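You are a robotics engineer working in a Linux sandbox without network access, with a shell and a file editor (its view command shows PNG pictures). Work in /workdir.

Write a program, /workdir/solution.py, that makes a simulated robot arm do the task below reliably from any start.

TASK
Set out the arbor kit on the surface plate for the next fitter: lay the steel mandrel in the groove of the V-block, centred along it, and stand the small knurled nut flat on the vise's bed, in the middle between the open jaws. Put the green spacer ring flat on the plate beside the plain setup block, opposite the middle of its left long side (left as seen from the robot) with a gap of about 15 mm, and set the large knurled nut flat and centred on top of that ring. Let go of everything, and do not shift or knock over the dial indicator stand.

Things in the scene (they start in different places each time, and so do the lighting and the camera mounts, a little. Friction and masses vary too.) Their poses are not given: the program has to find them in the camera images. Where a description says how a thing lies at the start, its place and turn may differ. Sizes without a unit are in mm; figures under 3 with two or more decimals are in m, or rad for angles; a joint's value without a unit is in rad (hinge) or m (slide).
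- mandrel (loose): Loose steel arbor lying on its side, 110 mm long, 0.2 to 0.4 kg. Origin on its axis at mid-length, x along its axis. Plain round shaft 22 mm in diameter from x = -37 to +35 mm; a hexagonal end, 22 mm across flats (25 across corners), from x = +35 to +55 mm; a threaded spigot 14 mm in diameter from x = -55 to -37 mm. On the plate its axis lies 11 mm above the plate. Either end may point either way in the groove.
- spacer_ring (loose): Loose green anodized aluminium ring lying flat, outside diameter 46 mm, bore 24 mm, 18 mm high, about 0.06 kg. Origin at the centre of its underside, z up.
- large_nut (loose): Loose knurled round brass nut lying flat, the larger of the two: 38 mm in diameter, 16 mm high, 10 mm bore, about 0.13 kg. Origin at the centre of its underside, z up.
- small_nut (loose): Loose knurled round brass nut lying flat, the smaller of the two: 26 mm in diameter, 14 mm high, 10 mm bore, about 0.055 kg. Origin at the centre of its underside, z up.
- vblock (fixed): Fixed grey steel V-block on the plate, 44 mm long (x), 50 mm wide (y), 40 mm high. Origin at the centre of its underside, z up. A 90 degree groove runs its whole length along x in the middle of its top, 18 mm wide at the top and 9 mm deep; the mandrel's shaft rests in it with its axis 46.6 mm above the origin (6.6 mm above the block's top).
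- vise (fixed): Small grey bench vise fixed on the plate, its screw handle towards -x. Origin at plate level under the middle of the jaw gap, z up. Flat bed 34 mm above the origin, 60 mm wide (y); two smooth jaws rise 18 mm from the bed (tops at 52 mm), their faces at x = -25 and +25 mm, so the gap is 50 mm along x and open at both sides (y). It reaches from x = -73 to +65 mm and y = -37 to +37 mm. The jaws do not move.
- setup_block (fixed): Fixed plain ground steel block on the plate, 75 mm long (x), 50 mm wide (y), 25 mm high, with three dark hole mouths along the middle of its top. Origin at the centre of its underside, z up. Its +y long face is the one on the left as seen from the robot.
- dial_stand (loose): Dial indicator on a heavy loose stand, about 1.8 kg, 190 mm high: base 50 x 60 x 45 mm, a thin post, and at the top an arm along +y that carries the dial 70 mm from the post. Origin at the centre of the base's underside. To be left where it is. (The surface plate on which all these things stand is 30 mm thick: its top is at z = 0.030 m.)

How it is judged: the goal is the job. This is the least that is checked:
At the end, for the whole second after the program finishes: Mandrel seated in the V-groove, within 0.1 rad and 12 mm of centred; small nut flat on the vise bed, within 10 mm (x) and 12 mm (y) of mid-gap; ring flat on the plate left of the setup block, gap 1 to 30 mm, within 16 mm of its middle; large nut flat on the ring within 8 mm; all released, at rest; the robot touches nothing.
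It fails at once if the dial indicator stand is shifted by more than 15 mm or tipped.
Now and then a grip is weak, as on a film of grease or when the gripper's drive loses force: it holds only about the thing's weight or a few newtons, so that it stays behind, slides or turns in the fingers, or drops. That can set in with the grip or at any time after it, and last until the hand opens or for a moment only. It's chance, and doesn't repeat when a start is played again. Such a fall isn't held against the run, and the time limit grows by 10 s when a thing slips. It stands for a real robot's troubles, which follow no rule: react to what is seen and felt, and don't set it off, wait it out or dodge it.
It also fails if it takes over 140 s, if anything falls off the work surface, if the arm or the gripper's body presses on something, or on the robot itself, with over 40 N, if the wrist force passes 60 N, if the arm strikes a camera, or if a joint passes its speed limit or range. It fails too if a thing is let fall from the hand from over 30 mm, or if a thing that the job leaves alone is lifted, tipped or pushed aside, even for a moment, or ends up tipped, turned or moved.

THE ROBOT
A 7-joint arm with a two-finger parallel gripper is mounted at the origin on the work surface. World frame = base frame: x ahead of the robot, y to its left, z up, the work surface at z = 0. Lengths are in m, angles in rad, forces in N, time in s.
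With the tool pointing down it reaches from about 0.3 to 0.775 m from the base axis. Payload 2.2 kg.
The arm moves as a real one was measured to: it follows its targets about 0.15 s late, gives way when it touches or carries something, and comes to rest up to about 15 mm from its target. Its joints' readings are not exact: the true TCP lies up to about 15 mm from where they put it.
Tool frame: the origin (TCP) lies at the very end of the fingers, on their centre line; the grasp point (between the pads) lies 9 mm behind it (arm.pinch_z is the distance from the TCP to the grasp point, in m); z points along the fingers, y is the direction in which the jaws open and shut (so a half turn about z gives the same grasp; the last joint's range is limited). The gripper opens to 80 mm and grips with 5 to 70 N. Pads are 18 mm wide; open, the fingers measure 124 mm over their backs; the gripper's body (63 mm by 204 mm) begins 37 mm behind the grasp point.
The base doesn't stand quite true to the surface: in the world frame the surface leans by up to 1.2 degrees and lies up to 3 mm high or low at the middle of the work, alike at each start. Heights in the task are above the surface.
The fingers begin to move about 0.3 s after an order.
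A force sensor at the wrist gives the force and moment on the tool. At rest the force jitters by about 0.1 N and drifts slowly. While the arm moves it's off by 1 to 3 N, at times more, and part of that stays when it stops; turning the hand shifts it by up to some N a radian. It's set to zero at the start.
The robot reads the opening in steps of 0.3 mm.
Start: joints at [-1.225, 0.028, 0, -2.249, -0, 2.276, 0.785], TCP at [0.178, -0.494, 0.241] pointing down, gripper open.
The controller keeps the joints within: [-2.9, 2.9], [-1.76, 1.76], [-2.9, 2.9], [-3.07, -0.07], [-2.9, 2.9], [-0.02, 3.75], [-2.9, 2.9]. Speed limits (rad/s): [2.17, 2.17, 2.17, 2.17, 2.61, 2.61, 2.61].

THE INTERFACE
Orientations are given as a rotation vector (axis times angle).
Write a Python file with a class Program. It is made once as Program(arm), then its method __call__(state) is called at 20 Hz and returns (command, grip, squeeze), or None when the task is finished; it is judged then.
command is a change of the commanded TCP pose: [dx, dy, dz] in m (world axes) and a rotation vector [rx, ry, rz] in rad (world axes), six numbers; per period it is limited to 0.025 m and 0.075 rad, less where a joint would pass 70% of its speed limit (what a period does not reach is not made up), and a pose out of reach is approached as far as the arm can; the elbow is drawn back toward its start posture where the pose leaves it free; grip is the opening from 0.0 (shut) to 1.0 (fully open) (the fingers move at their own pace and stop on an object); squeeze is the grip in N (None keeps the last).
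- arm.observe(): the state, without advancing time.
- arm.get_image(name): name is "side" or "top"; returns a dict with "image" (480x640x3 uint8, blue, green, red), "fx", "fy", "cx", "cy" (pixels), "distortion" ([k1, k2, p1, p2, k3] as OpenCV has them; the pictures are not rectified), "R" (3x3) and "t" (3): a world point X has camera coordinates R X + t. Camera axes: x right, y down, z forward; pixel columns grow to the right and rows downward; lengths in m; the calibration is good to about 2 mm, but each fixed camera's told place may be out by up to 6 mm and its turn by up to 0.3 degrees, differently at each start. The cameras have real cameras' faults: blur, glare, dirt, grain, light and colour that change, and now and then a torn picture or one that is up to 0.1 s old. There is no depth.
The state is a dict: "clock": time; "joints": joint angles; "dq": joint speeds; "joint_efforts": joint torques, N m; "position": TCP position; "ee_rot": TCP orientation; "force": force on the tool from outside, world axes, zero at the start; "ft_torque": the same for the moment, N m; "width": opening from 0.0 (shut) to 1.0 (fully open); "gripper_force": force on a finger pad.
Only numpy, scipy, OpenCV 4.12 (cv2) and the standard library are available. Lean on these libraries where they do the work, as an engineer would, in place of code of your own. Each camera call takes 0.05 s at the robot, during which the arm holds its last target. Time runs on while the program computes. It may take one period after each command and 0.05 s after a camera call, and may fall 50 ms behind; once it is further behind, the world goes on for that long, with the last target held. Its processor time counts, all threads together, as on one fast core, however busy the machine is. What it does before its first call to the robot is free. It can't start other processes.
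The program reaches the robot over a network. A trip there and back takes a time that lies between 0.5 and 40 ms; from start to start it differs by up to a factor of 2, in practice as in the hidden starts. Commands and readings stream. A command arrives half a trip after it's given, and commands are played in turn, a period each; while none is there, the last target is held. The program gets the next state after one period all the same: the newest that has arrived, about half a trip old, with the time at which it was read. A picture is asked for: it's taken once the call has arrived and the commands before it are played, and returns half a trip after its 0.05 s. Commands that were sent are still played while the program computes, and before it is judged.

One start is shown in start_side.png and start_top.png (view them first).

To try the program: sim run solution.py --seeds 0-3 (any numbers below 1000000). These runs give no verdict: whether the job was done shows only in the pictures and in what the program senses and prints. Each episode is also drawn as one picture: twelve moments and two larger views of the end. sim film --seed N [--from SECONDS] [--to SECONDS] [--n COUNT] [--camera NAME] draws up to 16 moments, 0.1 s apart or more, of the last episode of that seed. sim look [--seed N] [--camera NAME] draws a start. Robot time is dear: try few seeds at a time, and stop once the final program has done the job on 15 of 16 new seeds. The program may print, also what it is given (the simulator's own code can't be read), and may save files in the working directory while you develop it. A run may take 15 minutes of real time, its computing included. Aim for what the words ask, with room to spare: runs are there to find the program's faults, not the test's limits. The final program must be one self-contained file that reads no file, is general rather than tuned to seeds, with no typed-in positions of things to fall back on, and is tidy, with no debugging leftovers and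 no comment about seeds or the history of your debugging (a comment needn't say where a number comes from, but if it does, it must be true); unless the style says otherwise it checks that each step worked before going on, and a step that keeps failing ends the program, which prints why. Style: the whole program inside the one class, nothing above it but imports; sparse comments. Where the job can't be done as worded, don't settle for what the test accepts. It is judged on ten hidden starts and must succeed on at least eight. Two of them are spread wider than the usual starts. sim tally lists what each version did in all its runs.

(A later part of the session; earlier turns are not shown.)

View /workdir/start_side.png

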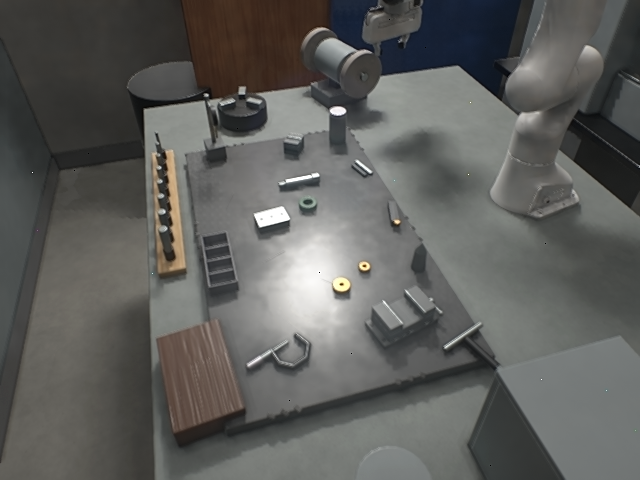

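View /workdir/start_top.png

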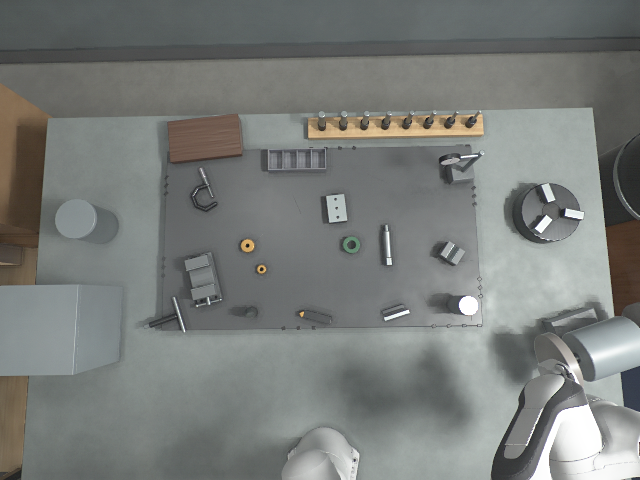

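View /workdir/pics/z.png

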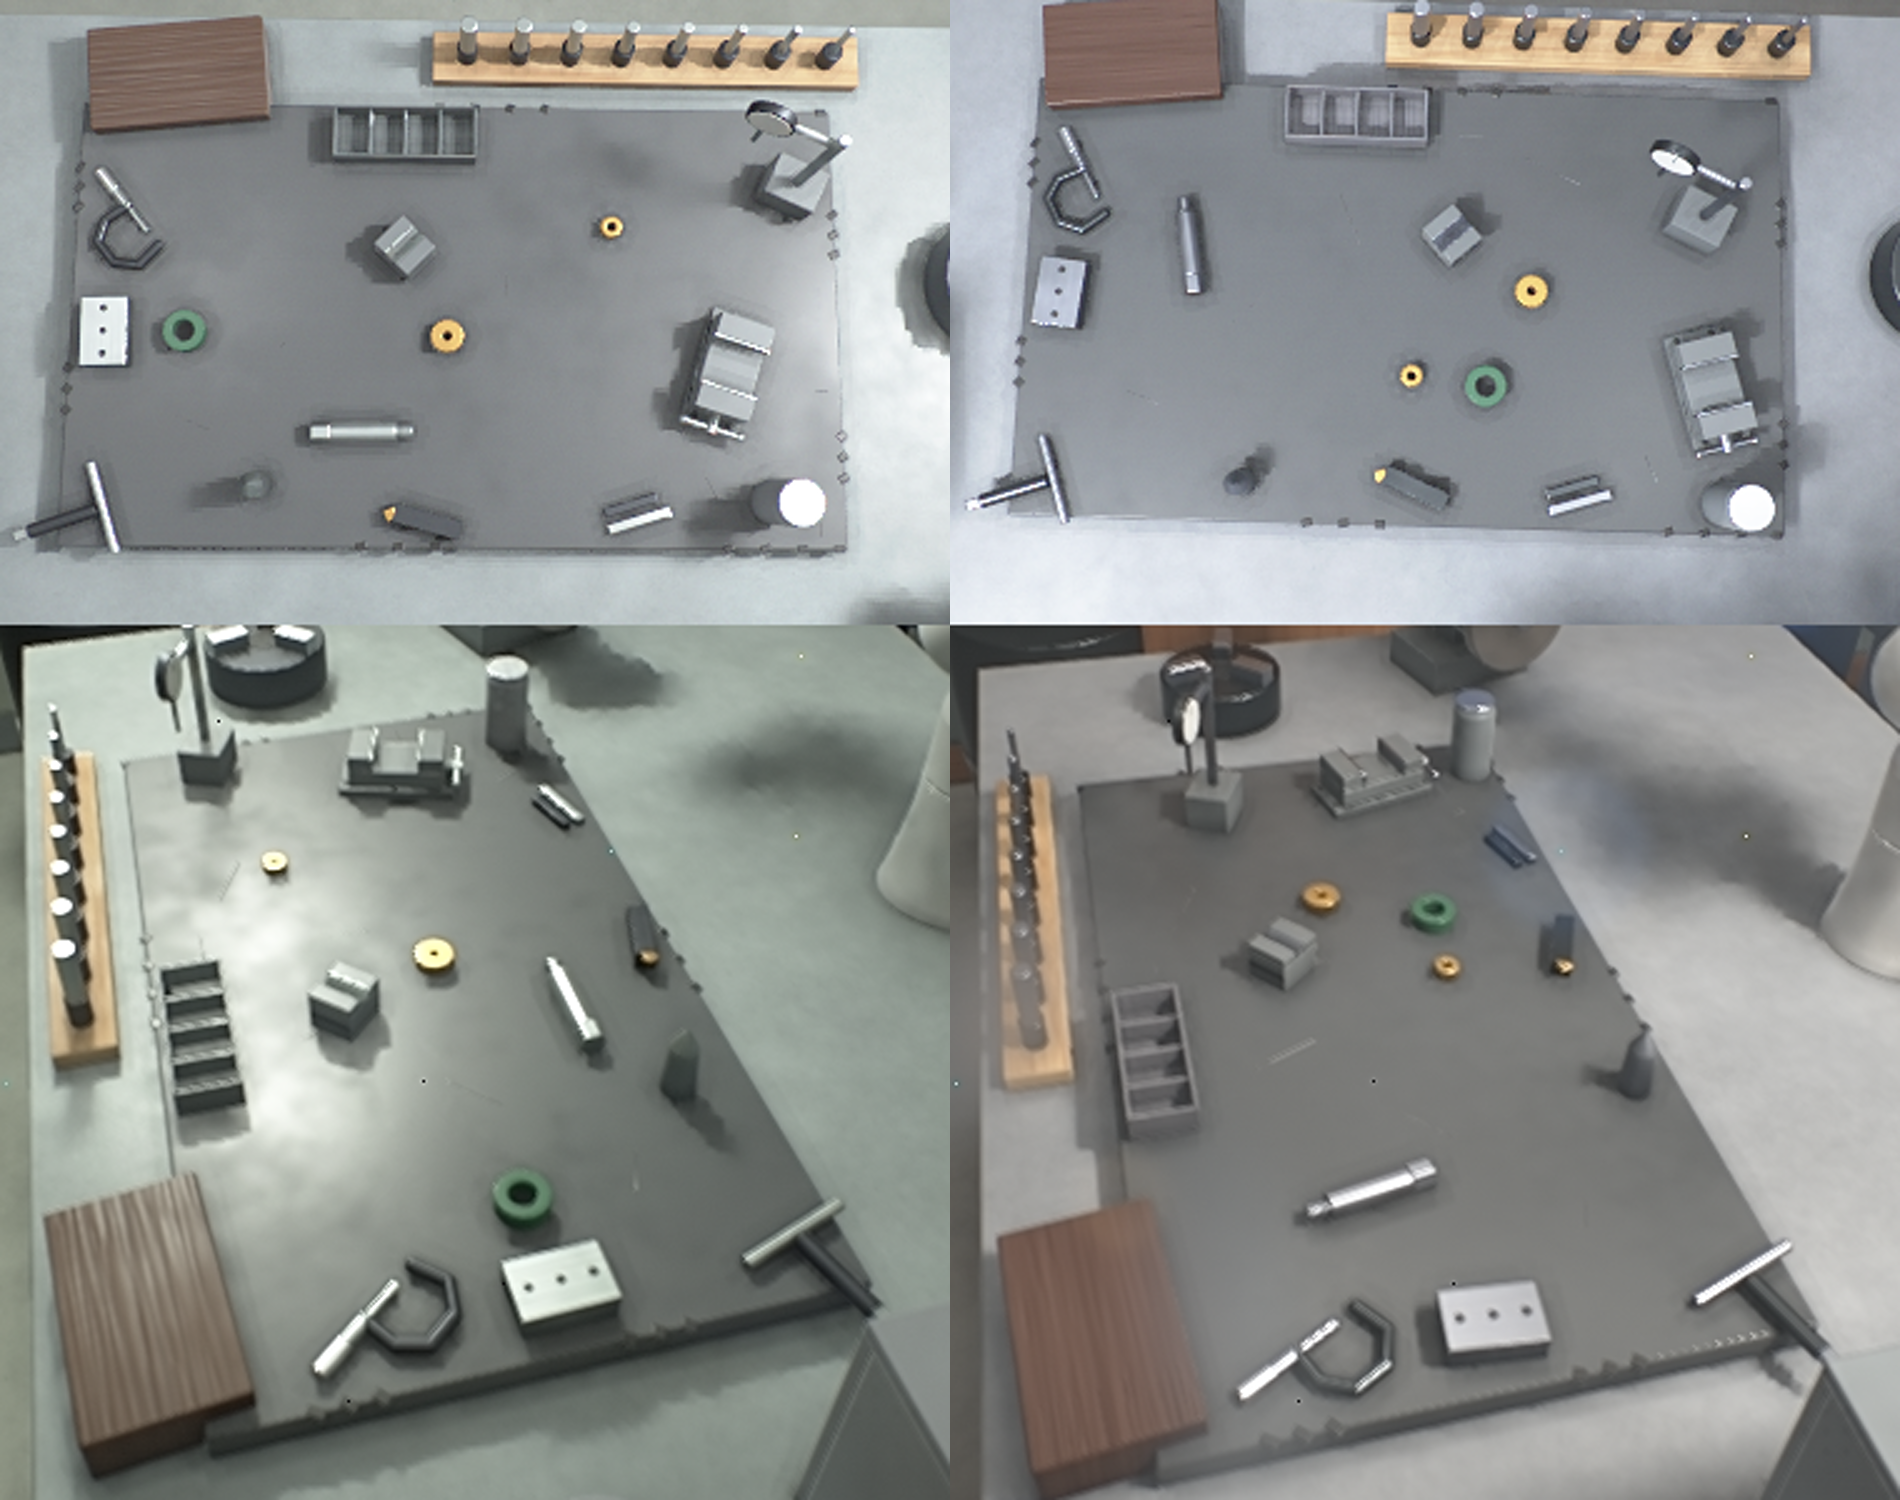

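```bash
cd /workdir; cat > ex.py <<'E'
import numpy as np, pickle
from scipy.spatial.transform import Rotation as Ro
def down(y): return Ro.from_euler('z',y)*Ro.from_rotvec([np.pi,0,0])
class Program:
    def __init__(s, arm):
        s.arm=arm; s.g=None; s.log=[]; s.shots=[]; s.grip=1.
    def __call__(s, st):
        s.st=st
        if s.g is None:
            s.p=st['position'].copy(); s.R=Ro.from_rotvec(st['ee_rot']); s.g=s.run()
        c=next(s.g,None)
        if c is None:
            n='%d'%abs(s.shots[0]['top']['t'][0]*1e9); print('ID',n)
            pickle.dump((s.log,s.shots),open('/workdir/data/e%s.pkl'%n,'wb')); return None
        s.p=s.p+c[:3]; s.R=Ro.from_rotvec(c[3:])*s.R
        s.log.append(dict(st,cp=s.p.copy(),cr=s.R.as_rotvec(),grip=s.grip))
        return c,s.grip,30
    def move(s,p,R,v=.3):
        d=np.array(p)-s.p; r=(R*s.R.inv()).as_rotvec()
        n=int(max(np.linalg.norm(d)/v,np.linalg.norm(r)/.8,.3)*1.57*20)
        u=.5-.5*np.cos(np.linspace(0,np.pi,n+1))
        for k in np.diff(u): yield np.r_[d,r]*k
    def wait(s,t):
        for i in range(int(t*20)): yield np.zeros(6)
    def shot(s,tag):
        s.shots.append(dict(tag=tag,st=s.arm.observe(),top=s.arm.get_image('top'),side=s.arm.get_image('side'),side2=s.arm.get_image('side')))
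    def run(s):
        s.shot('bg')
        yield from s.move([.3,-.35,.3],down(-.6))
        for (x,y,yaw) in [(.47,-.13,0),(.52,.05,-.8),(.53,.22,.8)]:
            yield from s.move([x,y,.2],down(yaw))
            yield from s.move([x,y,.08],down(yaw))
            yield from s.wait(1)
            s.shot('open')
            s.grip=0
            yield from s.wait(1.5)
            s.shot('shut')
            f0=s.st['force'][2]
            for i in range(100):
                if s.st['force'][2]-f0>7: break
                yield np.array([0,0,-.001,0,0,0])
            yield from s.wait(.6)
            s.shot('touch')
            s.grip=1
            yield from s.move([x,y,.2],down(yaw))
        yield from s.move([.55,0,.2],Ro.from_euler('y',-.7)*down(0))
        yield from s.wait(1)
        s.shot('tilt')
E
sim run ex.py --seeds 0; ls data pics; mv data/e*.pkl data/ex0.pkl
cat > v.py <<'E'
import pickle,cv2,numpy as np
np.set_printoptions(precision=1,suppress=True,linewidth=200)
log,sh=pickle.load(open('data/ex0.pkl','rb'))
rows=[]
for cam in('side','top'):
  r=[]
  for s in sh[1:]:
    c=s[cam];X=c['R']@s['st']['position']+c['t'];u=X[0]/X[2]*c['fx']+c['cx'];v=X[1]/X[2]*c['fy']+c['cy']
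    M=np.array([[4,0,220-4*u],[0,4,260-4*v]])
    im=cv2.warpAffine(c['image'],M,(440,400),flags=cv2.INTER_CUBIC);cv2.circle(im,(220,260),2,(0,0,255),-1);r.append(im)
  rows+=[np.hstack(r[:5]),np.hstack(r[5:])]
cv2.imwrite('pics/z.png',np.vstack(rows))
from scipy.spatial.transform import Rotation as Ro
for l in log[:330:2]:
  print('%.2f'%l['clock'],l['cp']*1e3,(l['position']-l['cp'])*1e3,np.degrees((Ro.from_rotvec(l['ee_rot'])*Ro.from_rotvec(l['cr']).inv()).as_rotvec()),l['force'],'%.2f'%l['width'])
E
python3 v.py
```

View /workdir/pics/z.png

```text
seed 0: ran (35.02 s)
  peaks (forces smoothed over 0.04 s; joint_speed as a share of its limit): {'wrist_N': 13.33, 'joint_speed': 0.62}
  printed:
    ID 6345526
seed 0 drawn, picture: /workdir/pics/film_25_0.png
1 run
data:
e6345526.pkl
s0.pkl
s1.pkl
s10.pkl
s11.pkl
s12.pkl
s13.pkl
s14.pkl
s15.pkl
s16.pkl
s17.pkl
s18.pkl
s19.pkl
s2.pkl
s20.pkl
s21.pkl
s22.pkl
s23.pkl
s3.pkl
s4.pkl
s5.pkl
s6.pkl
s7.pkl
s8.pkl
s9.pkl

pics:
film_25_0.png
look_1.png
m0.png
m1.png
z.png
0.00 [ 178.4 -493.2  239.8] [-0.5 -0.6 -0.3] [ 0.   0.  -0.2] [0. 0. 0.] 1.00
0.29 [ 182.6 -488.4  241.9] [-4.6 -5.5 -2.3] [ 0.   0.  -1.4] [ 0.  -0.2 -0.1] 1.00
0.39 [ 190.5 -479.   245.8] [-12.5 -14.8  -6.3] [ 0.   0.  -3.7] [-0.5 -0.2  0.1] 1.00
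0.49 [ 201.8 -465.7  251.4] [-21.  -27.1 -11.8] [ 0.   0.  -6.6] [-1.1 -0.2 -0.1] 1.00
0.59 [ 215.6 -449.5  258.2] [-25.7 -39.2 -17.5] [-0. -0. -9.] [-2.  -0.7 -1. ] 1.00
0.69 [ 231.  -431.3  265.8] [-26.8 -47.7 -21.5] [ -0.2  -0.1 -10.8] [-1.4 -0.5 -0.6] 1.00
0.79 [ 246.9 -412.5  273.7] [-26.6 -51.  -22.8] [ -0.2  -0.  -11.7] [-1.  -0.2 -1.1] 1.00
0.89 [ 262.3 -394.4  281.3] [-25.7 -50.4 -21.4] [ -0.3   0.1 -12. ] [-0.8 -1.  -1.1] 1.00
0.99 [ 276.1 -378.1  288.2] [-23.7 -46.7 -18.6] [ -0.6   0.2 -11.4] [-0.4  0.3 -0.4] 1.00
1.09 [ 287.4 -364.9  293.8] [-19.9 -40.2 -15.3] [ -0.8   0.3 -10.2] [-0.3  0.2  0.2] 1.00
1.19 [ 295.4 -355.5  297.7] [-14.4 -31.8 -11.6] [-0.9  0.3 -8.4] [ 0.3  0.3 -0. ] 1.00
1.29 [ 299.5 -350.6  299.7] [ -7.7 -22.2  -7.6] [-1.   0.2 -6. ] [-0.7  0.2  0.1] 1.00
1.39 [ 300.5 -349.4  299.7] [ -1.2 -13.2  -3.2] [-1.2  0.2 -3.5] [ 0.1  1.3 -0. ] 1.00
1.49 [ 304.2 -344.6  297.6] [ -1.2 -12.6   1.3] [-1.2  0.2 -2.6] [0.2 0.8 0.3] 1.00
1.59 [ 311.4 -335.3  293.3] [ -7.7 -20.3   5.6] [-1.2  0.2 -3.3] [-0.6  0.1  0.4] 1.00
1.69 [ 321.8 -321.7  287.2] [-16.9 -30.6   9.6] [-1.   0.3 -4.6] [-1.2 -1.1 -0.1] 1.00
1.79 [ 335.  -304.7  279.4] [-24.6 -38.7  13.5] [-0.6  0.5 -6.1] [-2.  -0.8 -0.2] 1.00
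1.89 [ 350.4 -284.7  270.3] [-30.  -43.2  17.1] [-0.   0.9 -7.2] [ 0.  -0.8  0.3] 1.00
1.99 [ 367.3 -262.9  260.4] [-34.  -45.4  20.4] [ 0.3  1.3 -8. ] [-0.5 -0.2  0.3] 1.00
2.09 [ 385. -240.  250.] [-36.9 -46.7  23.1] [ 0.2  1.4 -8.5] [-0.6 -0.3  0.2] 1.00
2.19 [ 402.7 -217.1  239.6] [-38.6 -46.7  24.5] [ 0.1  1.3 -8.7] [-1.4 -0.1 -0.1] 1.00
2.29 [ 419.6 -195.3  229.7] [-38.8 -45.   24.4] [-0.1  1.2 -8.6] [0.1 0.3 0.5] 1.00
2.39 [ 435.  -175.3  220.6] [-37.2 -41.6  23.3] [-0.2  1.1 -8. ] [-1.  -0.7 -0.6] 1.00
2.49 [ 448.2 -158.3  212.8] [-34.2 -36.   20.7] [-0.2  0.9 -7.2] [-1.2  0.1 -0.4] 1.00
2.59 [ 458.6 -144.7  206.7] [-30.8 -28.3  16.5] [ 0.   0.6 -6.3] [-1.3 -0.  -0.3] 1.00
2.69 [ 465.8 -135.4  202.4] [-25.6 -19.4  12.5] [ 0.3  0.3 -5.1] [-0.9  0.5 -0.6] 1.00
2.79 [ 469.5 -130.6  200.3] [-18.7 -10.6   8.7] [ 0.5  0.2 -3.6] [ 0.1  0.6 -0.9] 1.00
2.89 [ 470. -130.  198.] [-11.1  -2.3   6.5] [ 0.5  0.2 -2.1] [-0.2 -0.3  0.1] 1.00
2.99 [ 470.  -130.   182.4] [-6.1  2.6 18.8] [ 0.6  0.3 -1.1] [-0.3 -0.2 -0.2] 1.00
3.09 [ 470.  -130.   155.5] [-4.3  3.5 43. ] [ 0.6  0.4 -0.7] [-0.7  0.8  0.5] 1.00
3.19 [ 470.  -130.   124.5] [-4.2  1.9 66.2] [ 0.5  0.5 -0.4] [-0.3 -0.8  2.5] 1.00
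3.29 [ 470.  -130.    97.6] [-5.8  0.7 72.2] [0.5 0.5 0.2] [-0.2 -0.6  1.5] 1.00
3.39 [ 470. -130.   82.] [-8.1  0.6 56.4] [0.7 0.7 0.6] [-1.6 -0.7  0.6] 1.00
3.49 [ 470. -130.   80.] [-8.9  1.1 26.1] [0.9 0.8 0.7] [-0.2  0.4 -1.6] 1.00
3.59 [ 470. -130.   80.] [-9.   2.   1.7] [1.2 0.8 0.7] [-1.4  0.2 -2.4] 1.00
3.69 [ 470. -130.   80.] [-6.3  1.7 -7.8] [1.4 0.7 0.7] [-0.9 -0.4 -1.8] 1.00
3.79 [ 470. -130.   80.] [-2.1  0.6 -6.1] [1.2 0.4 0.8] [-0.4 -0.7  0.2] 1.00
3.89 [ 470. -130.   80.] [ 0.2  0.2 -3.7] [0.9 0.1 0.9] [-0.3 -0.2 -0. ] 1.00
3.99 [ 470. -130.   80.] [ 0.4  0.1 -3.2] [0.8 0.1 1. ] [-0.8  0.1  0.1] 1.00
4.09 [ 470. -130.   80.] [ 0.2 -0.2 -3.4] [0.7 0.1 1. ] [-0.7 -0.1 -0.1] 1.00
4.19 [ 470. -130.   80.] [ 0.1 -0.5 -3.6] [0.6 0.2 1. ] [-0.7 -0.3 -0.2] 1.00
4.29 [ 470. -130.   80.] [-0.1 -0.7 -3.7] [0.5 0.2 1. ] [-0.7 -0.1 -0.1] 1.00
4.39 [ 470. -130.   80.] [-0.2 -0.8 -3.9] [0.4 0.2 1.1] [-0.7 -0.1 -0.2] 1.00
4.49 [ 470. -130.   80.] [-0.3 -0.9 -4. ] [0.3 0.3 1.1] [-0.7 -0.1 -0.3] 1.00
4.79 [ 470. -130.   80.] [-0.4 -1.1 -4.1] [0.2 0.3 1.2] [-0.7 -0.2 -0.1] 1.00
4.89 [ 470. -130.   80.] [-0.4 -1.2 -4.1] [0.2 0.3 1.1] [-0.6 -0.2 -0.1] 1.00
4.99 [ 470. -130.   80.] [-0.5 -1.3 -4.1] [0.1 0.4 1. ] [-0.6 -0.3 -0. ] 1.00
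5.09 [ 470. -130.   80.] [-0.5 -1.3 -4.1] [0.1 0.4 1. ] [-0.7 -0.2 -0.2] 0.94
5.19 [ 470. -130.   80.] [-0.4 -1.1 -4.1] [0.1 0.4 0.9] [-0.8 -0.4 -0.1] 0.83
5.29 [ 470. -130.   80.] [-0.4 -1.1 -4.1] [0.1 0.4 0.8] [-0.7 -0.3  0. ] 0.70
5.39 [ 470. -130.   80.] [-0.4 -1.1 -4.1] [0.1 0.4 0.7] [-0.8 -0.1 -0.1] 0.58
5.49 [ 470. -130.   80.] [-0.4 -1.1 -4.1] [0.1 0.4 0.6] [-0.6 -0.3  0.1] 0.45
5.59 [ 470. -130.   80.] [-0.4 -1.1 -4.1] [0.  0.4 0.5] [-0.8 -0.2 -0.1] 0.33
5.69 [ 470. -130.   80.] [-0.4 -1.  -4.1] [0.  0.4 0.5] [-0.7 -0.3  0. ] 0.21
5.79 [ 470. -130.   80.] [-0.4 -1.  -4.1] [0.  0.4 0.4] [-0.6 -0.4  0.1] 0.08
5.89 [ 470. -130.   80.] [-0.4 -1.  -4.1] [0.  0.4 0.3] [-0.7 -0.3  0. ] 0.01
5.99 [ 470. -130.   80.] [-0.4 -1.  -4.1] [-0.   0.4  0.3] [-0.5 -0.1 -0.1] 0.00
6.09 [ 470. -130.   80.] [-0.4 -1.  -4.1] [-0.   0.4  0.2] [-0.6 -0.2 -0.1] 0.00
6.19 [ 470. -130.   79.] [-0.3 -0.9 -3.1] [-0.   0.4  0.1] [-0.7 -0.2 -0.2] 0.00
6.49 [ 470. -130.   77.] [-0.3 -0.8 -1. ] [-0.1  0.5  0. ] [-0.6 -0.1 -0.1] 0.00
6.59 [ 470. -130.   75.] [-0.4 -1.   1. ] [-0.1  0.5  0. ] [-0.7 -0.1 -0.2] 0.00
6.69 [ 470. -130.   73.] [-0.4 -1.1  2.9] [-0.1  0.5 -0. ] [-0.5 -0.1  0. ] 0.00
6.79 [ 470. -130.   71.] [-0.5 -1.1  4.8] [-0.1  0.5 -0. ] [-0.6 -0.2 -0. ] 0.00
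6.89 [ 470. -130.   69.] [-0.8 -1.   6.1] [-0.1  0.6 -0.1] [-0.6 -0.2  0.5] 0.00
6.99 [ 470. -130.   67.] [-1.7 -0.7  6.4] [-0.1  0.8 -0.1] [-0.6 -0.2  0.2] 0.00
7.09 [ 470. -130.   65.] [-2.3 -0.5  6.3] [-0.1  0.9 -0.1] [-0.9 -0.   0.2] 0.00
7.19 [ 470. -130.   63.] [-2.6 -0.4  6.1] [-0.   0.9 -0.1] [-0.6 -0.   0.3] 0.00
7.29 [ 470. -130.   61.] [-2.8 -0.4  6. ] [-0.   0.9 -0.2] [-0.8 -0.2 -0.2] 0.00
7.39 [ 470. -130.   59.] [-3.  -0.3  6. ] [-0.   0.9 -0.2] [-0.7 -0.1  0.5] 0.00
7.49 [ 470. -130.   57.] [-3.1 -0.2  6. ] [-0.   0.9 -0.2] [-0.6 -0.1  0.2] 0.00
7.59 [ 470. -130.   55.] [-3.3 -0.1  6.1] [-0.   0.9 -0.2] [-0.5 -0.1 -0.1] 0.00
7.69 [ 470. -130.   53.] [-3.5  0.   6.2] [-0.   0.9 -0.3] [-0.7  0.   0.2] 0.00
7.79 [ 470. -130.   51.] [-3.7  0.1  6.2] [-0.   0.8 -0.3] [-0.5  0.   0.1] 0.00
7.89 [ 470. -130.   49.] [-4.   0.2  6.2] [-0.   0.8 -0.3] [-0.4 -0.   0.2] 0.00
7.99 [ 470. -130.   47.] [-4.2  0.3  6.3] [-0.   0.8 -0.3] [-0.9 -0.5 -0. ] 0.00
8.09 [ 470. -130.   45.] [-4.4  0.4  6.3] [ 0.   0.8 -0.4] [-0.6  0.   0.2] 0.00
8.19 [ 470. -130.   43.] [-4.6  0.5  6.4] [ 0.   0.8 -0.4] [-0.6  0.   0.2] 0.00
8.29 [ 470. -130.   41.] [-4.9  0.6  6.4] [ 0.   0.8 -0.4] [-0.5 -0.2 -0. ] 0.00
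8.39 [ 470. -130.   39.] [-5.1  0.7  6.5] [ 0.   0.8 -0.4] [-0.7 -0.3  0.3] 0.00
8.49 [ 470. -130.   37.] [-5.1  0.7  6.6] [ 0.   0.8 -0.5] [-0.6 -0.2  0.2] 0.00
8.59 [ 470. -130.   35.] [-5.   0.7  6.6] [ 0.   0.7 -0.5] [-0.6 -0.2 -0.1] 0.00
8.69 [ 470. -130.   33.] [-5.   0.8  6.6] [ 0.1  0.7 -0.5] [-2.1  0.1  4.9] 0.00
8.79 [ 470. -130.   33.] [-4.9  0.7  6.5] [ 0.   0.7 -0.5] [-6.   1.3  9.8] 0.00
8.89 [ 470. -130.   33.] [-4.9  0.8  6.5] [ 0.   0.7 -0.5] [-6.   1.3 10.1] 0.00
8.99 [ 470. -130.   33.] [-4.9  0.8  6.5] [ 0.   0.7 -0.6] [-5.9  1.3 10.4] 0.00
9.09 [ 470. -130.   33.] [-4.9  0.8  6.5] [ 0.   0.7 -0.6] [-5.9  1.3 10.7] 0.00
9.19 [ 470. -130.   33.] [-4.9  0.8  6.5] [ 0.   0.7 -0.6] [-6.   1.2 11.1] 0.00
9.29 [ 470. -130.   33.] [-4.9  0.8  6.5] [ 0.   0.7 -0.6] [-5.9  1.3 11.3] 0.00
9.58 [ 470.  -130.    38.6] [-5.   0.8  0.8] [ 0.   0.7 -0.6] [-6.1  1.3 12.1] 0.00
9.68 [ 470.  -130.    54.8] [ -4.9   0.8 -15.3] [ 0.   0.7 -0.6] [-5.7  1.2 10.5] 0.00
9.78 [ 470.  -130.    79.3] [ -4.6   0.7 -39.3] [ 0.   0.7 -0.6] [-1.6  0.  -0.7] 0.00
9.88 [ 470.  -130.   108.8] [  0.3  -0.9 -63.5] [-0.1 -0.  -0.5] [-1.4 -0.3 -2. ] 0.02
9.98 [ 470.  -130.   139.4] [  7.3  -3.5 -77.6] [-0.5 -1.1 -0.5] [-1.8  0.7 -2.6] 0.12
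10.08 [ 470.  -130.   166.8] [ 11.8  -5.9 -76.8] [-0.7 -1.4 -0.5] [-0.   0.1 -1.3] 0.24
10.18 [ 470.  -130.   187.5] [ 13.2  -6.8 -61.9] [-1.  -1.4 -0.6] [-0.5  0.7 -0. ] 0.37
10.28 [ 470.  -130.   198.6] [ 11.3  -6.2 -38.5] [-1.1 -1.4 -0.6] [-1.2 -0.9  1. ] 0.49
10.38 [ 470.1 -129.5  200. ] [  7.6  -5.3 -13.4] [-1.2 -1.4 -0.5] [-0.8 -0.2  1.2] 0.62
10.48 [ 471.1 -125.9  200. ] [ 3.7 -7.9  1.5] [-1.3 -1.3  0.5] [-0.5 -0.2  2. ] 0.74
10.58 [ 473.1 -118.7  200. ] [  0.5 -14.3   4.5] [-1.2 -1.1  2.3] [-0.3 -0.6  0.6] 0.86
10.68 [ 476.  -108.3  200. ] [ -3.1 -22.1   2. ] [-1.  -0.8  5. ] [-0.6 -0.8  0.4] 0.97
10.78 [479.7 -95.1 200. ] [ -5.8 -29.5   0.1] [-0.8 -0.7  7.7] [-1.5 -1.7 -0.1] 1.00
10.88 [484.  -79.6 200. ] [ -7.6 -34.5  -0.4] [-0.7 -0.6  9.8] [-0.8 -1.3  0.2] 1.00
10.98 [488.7 -62.6 200. ] [ -9.  -36.9  -0.4] [-0.7 -0.6 11.4] [-0.4 -1.   0.1] 1.00
11.08 [493.7 -44.6 200. ] [-10.8 -38.1  -0.4] [-0.7 -0.7 12.5] [-0.6 -1.  -0.9] 1.00
11.18 [498.8 -26.4 200. ] [-12.5 -38.6   0. ] [-0.7 -0.7 13.1] [-1.5  0.2 -0.9] 1.00
11.28 [503.7  -8.7 200. ] [-13.  -37.9   0.8] [-0.7 -0.9 13.2] [-1.3 -0.3  0.3] 1.00
11.38 [508.2   7.6 200. ] [-12.6 -35.8   1.2] [-0.6 -1.1 12.8] [-0.7 -0.7 -0.1] 1.00
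11.48 [512.2  22.  200. ] [-11.7 -32.1   1.1] [-0.5 -1.3 12. ] [-0.5  0.1 -1. ] 1.00
11.58 [515.5  33.9 200. ] [-10.2 -27.2   0.8] [-0.3 -1.4 10.6] [-0.9  0.5 -0.3] 1.00
11.68 [518.   42.7 200. ] [ -8.2 -21.3   0.5] [-0.2 -1.5  9. ] [-0.4 -0.7  0.9] 1.00
11.78 [519.5  48.2 200. ] [ -6.2 -14.6   0.2] [ 0.  -1.5  7. ] [-0.  -0.4  0.2] 1.00
11.88 [520.  50. 200.] [-3.9 -7.5 -0.1] [ 0.2 -1.5  4.7] [-0.5 -0.2 -0.5] 1.00
11.98 [520.  50. 192.] [-2.  -1.8  7.7] [ 0.2 -1.4  2.8] [0.1 0.3 0.1] 1.00
12.08 [520.  50. 170.] [-1.1  0.6 29.1] [ 0.3 -1.3  1.8] [0.2 0.5 0.4] 1.00
12.18 [520.  50. 140.] [-2.1  0.4 55. ] [ 0.3 -0.8  1.4] [0.1 0.1 1.8] 1.00
12.28 [520.  50. 110.] [-5.3 -0.4 70.8] [0.4 0.4 1.1] [-0.2  0.4  1.8] 1.00
12.38 [520.  50.  88.] [-7.3 -1.1 65.7] [0.4 1.  1. ] [-0.6  0.6  0.6] 1.00
12.48 [520.  50.  80.] [-8.6 -1.2 40. ] [0.5 1.3 0.9] [-1.3  1.1 -0.2] 1.00
12.58 [520.  50.  80.] [-9.4 -1.   9.9] [0.6 1.4 0.9] [-0.6  0.5 -2.3] 1.00
12.68 [520.  50.  80.] [-8.4 -0.6 -6.8] [0.7 1.4 0.8] [-1.  -0.4 -2.6] 1.00
12.78 [520.  50.  80.] [-4.7 -0.2 -8.1] [0.7 1.1 0.9] [-1.   0.1 -0.1] 1.00
12.88 [520.  50.  80.] [-0.9  0.3 -4.6] [0.7 0.6 0.9] [-0.2  0.2  0.6] 1.00
12.98 [520.  50.  80.] [-0.   0.5 -3.2] [0.6 0.4 1. ] [-0.4 -0.1  0.4] 1.00
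13.08 [520.  50.  80.] [-0.   0.3 -3.2] [0.5 0.4 1. ] [-0.1  0.   0.2] 1.00
13.18 [520.  50.  80.] [-0.   0.1 -3.3] [0.5 0.4 1. ] [-0.3  0.1 -0. ] 1.00
13.28 [520.  50.  80.] [-0.1 -0.  -3.3] [0.4 0.4 1. ] [-0.3 -0.1 -0.1] 1.00
13.38 [520.  50.  80.] [-0.1 -0.1 -3.4] [0.4 0.4 1. ] [-0.3 -0.  -0.1] 1.00
13.48 [520.  50.  80.] [-0.1 -0.2 -3.4] [0.3 0.4 1. ] [-0.6  0.1 -0. ] 1.00
13.78 [520.  50.  80.] [-0.1 -0.4 -3.5] [0.2 0.4 1.1] [-0.4  0.1  0. ] 1.00
13.88 [520.  50.  80.] [-0.1 -0.4 -3.6] [0.2 0.4 1.1] [-0.4 -0.  -0.1] 1.00
13.98 [520.  50.  80.] [-0.1 -0.6 -3.6] [0.1 0.4 1.1] [-0.5  0.   0.2] 1.00
14.08 [520.  50.  80.] [-0.1 -0.7 -3.6] [0.1 0.4 1.1] [-0.4  0.1  0.1] 0.99
14.18 [520.  50.  80.] [-0.1 -0.7 -3.6] [0.1 0.4 1.1] [-0.4  0.1  0. ] 0.89
14.28 [520.  50.  80.] [-0.1 -0.8 -3.7] [0.  0.4 1.1] [-0.4  0.1 -0.1] 0.76
14.38 [520.  50.  80.] [-0.2 -0.8 -3.7] [-0.   0.4  1.1] [-0.4 -0.  -0. ] 0.64
14.48 [520.  50.  80.] [-0.2 -0.9 -3.7] [-0.1  0.4  1.1] [-0.4  0.1  0.1] 0.52
14.58 [520.  50.  80.] [-0.2 -1.  -3.8] [-0.1  0.4  1.1] [-0.3  0.1 -0.1] 0.39
14.68 [520.  50.  80.] [-0.2 -1.1 -3.8] [-0.1  0.4  1.1] [-0.4  0.1 -0.1] 0.27
14.78 [520.  50.  80.] [-0.2 -1.2 -3.8] [-0.2  0.4  1.2] [-0.4  0.1  0. ] 0.14
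14.88 [520.  50.  80.] [-0.2 -1.2 -3.8] [-0.2  0.4  1.2] [-0.4 -0.  -0.1] 0.03
14.98 [520.  50.  80.] [-0.2 -1.3 -3.8] [-0.2  0.4  1.2] [-0.4  0.1 -0.1] 0.00
15.08 [520.  50.  80.] [-0.2 -1.4 -3.9] [-0.3  0.4  1.2] [-0.5  0.2  0. ] 0.00
15.18 [520.  50.  80.] [-0.2 -1.4 -3.9] [-0.3  0.4  1.2] [-0.4  0.1  0. ] 0.00
15.47 [520.  50.  78.] [-0.2 -1.3 -1.9] [-0.3  0.4  1.1] [-0.4 -0.  -0.1] 0.00
15.57 [520.  50.  76.] [-0.2 -1.3  0.1] [-0.3  0.4  1.1] [-0.4 -0.1  0.1] 0.00
15.68 [520.  50.  74.] [-0.2 -1.4  2.1] [-0.3  0.4  1.1] [-0.2 -0.  -0. ] 0.00
15.78 [520.  50.  72.] [-0.2 -1.5  4. ] [-0.4  0.4  1.1] [-0.3  0.1 -0.1] 0.00
15.88 [520.  50.  70.] [-0.5 -1.5  5.6] [-0.4  0.5  1.1] [-0.2  0.1  0.2] 0.00
15.97 [520.  50.  68.] [-1.2 -1.5  6. ] [-0.4  0.7  1. ] [-0.2  0.3  0. ] 0.00
16.07 [520.  50.  66.] [-2.3 -1.6  5.8] [-0.4  0.9  1. ] [-0.1 -0.   0.2] 0.00
16.18 [520.  50.  64.] [-3.  -1.7  5.6] [-0.4  1.   1. ] [-0.4  0.   0.1] 0.00
16.27 [520.  50.  62.] [-3.3 -1.7  5.7] [-0.4  1.1  1. ] [-0.2 -0.1  0.1] 0.00
16.38 [520.  50.  60.] [-3.5 -1.7  5.7] [-0.4  1.1  1. ] [-0.6 -0.3  0. ] 0.00
16.48 [520.  50.  58.] [-3.7 -1.7  5.7] [-0.4  1.1  1. ] [-0.3  0.1  0.1] 0.00
16.57 [520.  50.  56.] [-3.9 -1.7  5.8] [-0.4  1.   0.9] [-0.4  0.  -0. ] 0.00
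16.68 [520.  50.  54.] [-4.1 -1.7  5.8] [-0.4  1.   0.9] [-0.4  0.3  0.2] 0.00
16.77 [520.  50.  52.] [-4.3 -1.7  5.8] [-0.4  1.   0.9] [-0.5  0.1  0.1] 0.00
16.88 [520.  50.  50.] [-4.5 -1.7  5.8] [-0.4  1.   0.9] [-0.1 -0.   0.2] 0.00
16.98 [520.  50.  48.] [-4.7 -1.7  5.9] [-0.4  1.   0.9] [-0.5 -0.1  0.1] 0.00
17.07 [520.  50.  46.] [-4.9 -1.7  5.9] [-0.4  1.   0.9] [-0.1 -0.1  0.3] 0.00
17.18 [520.  50.  44.] [-5.2 -1.7  6. ] [-0.4  1.   0.8] [-0.3  0.1  0.2] 0.00
17.27 [520.  50.  42.] [-5.4 -1.6  6. ] [-0.3  1.   0.8] [-0.1 -0.1  0. ] 0.00
17.38 [520.  50.  40.] [-5.7 -1.6  6.1] [-0.3  1.   0.8] [-0.3 -0.1 -0.2] 0.00
17.48 [520.  50.  38.] [-5.8 -1.6  6.1] [-0.3  1.   0.8] [-0.1  0.2 -0.2] 0.00
17.57 [520.  50.  36.] [-5.8 -1.6  6.2] [-0.3  1.   0.8] [-0.5  0.2 -0.3] 0.00
```

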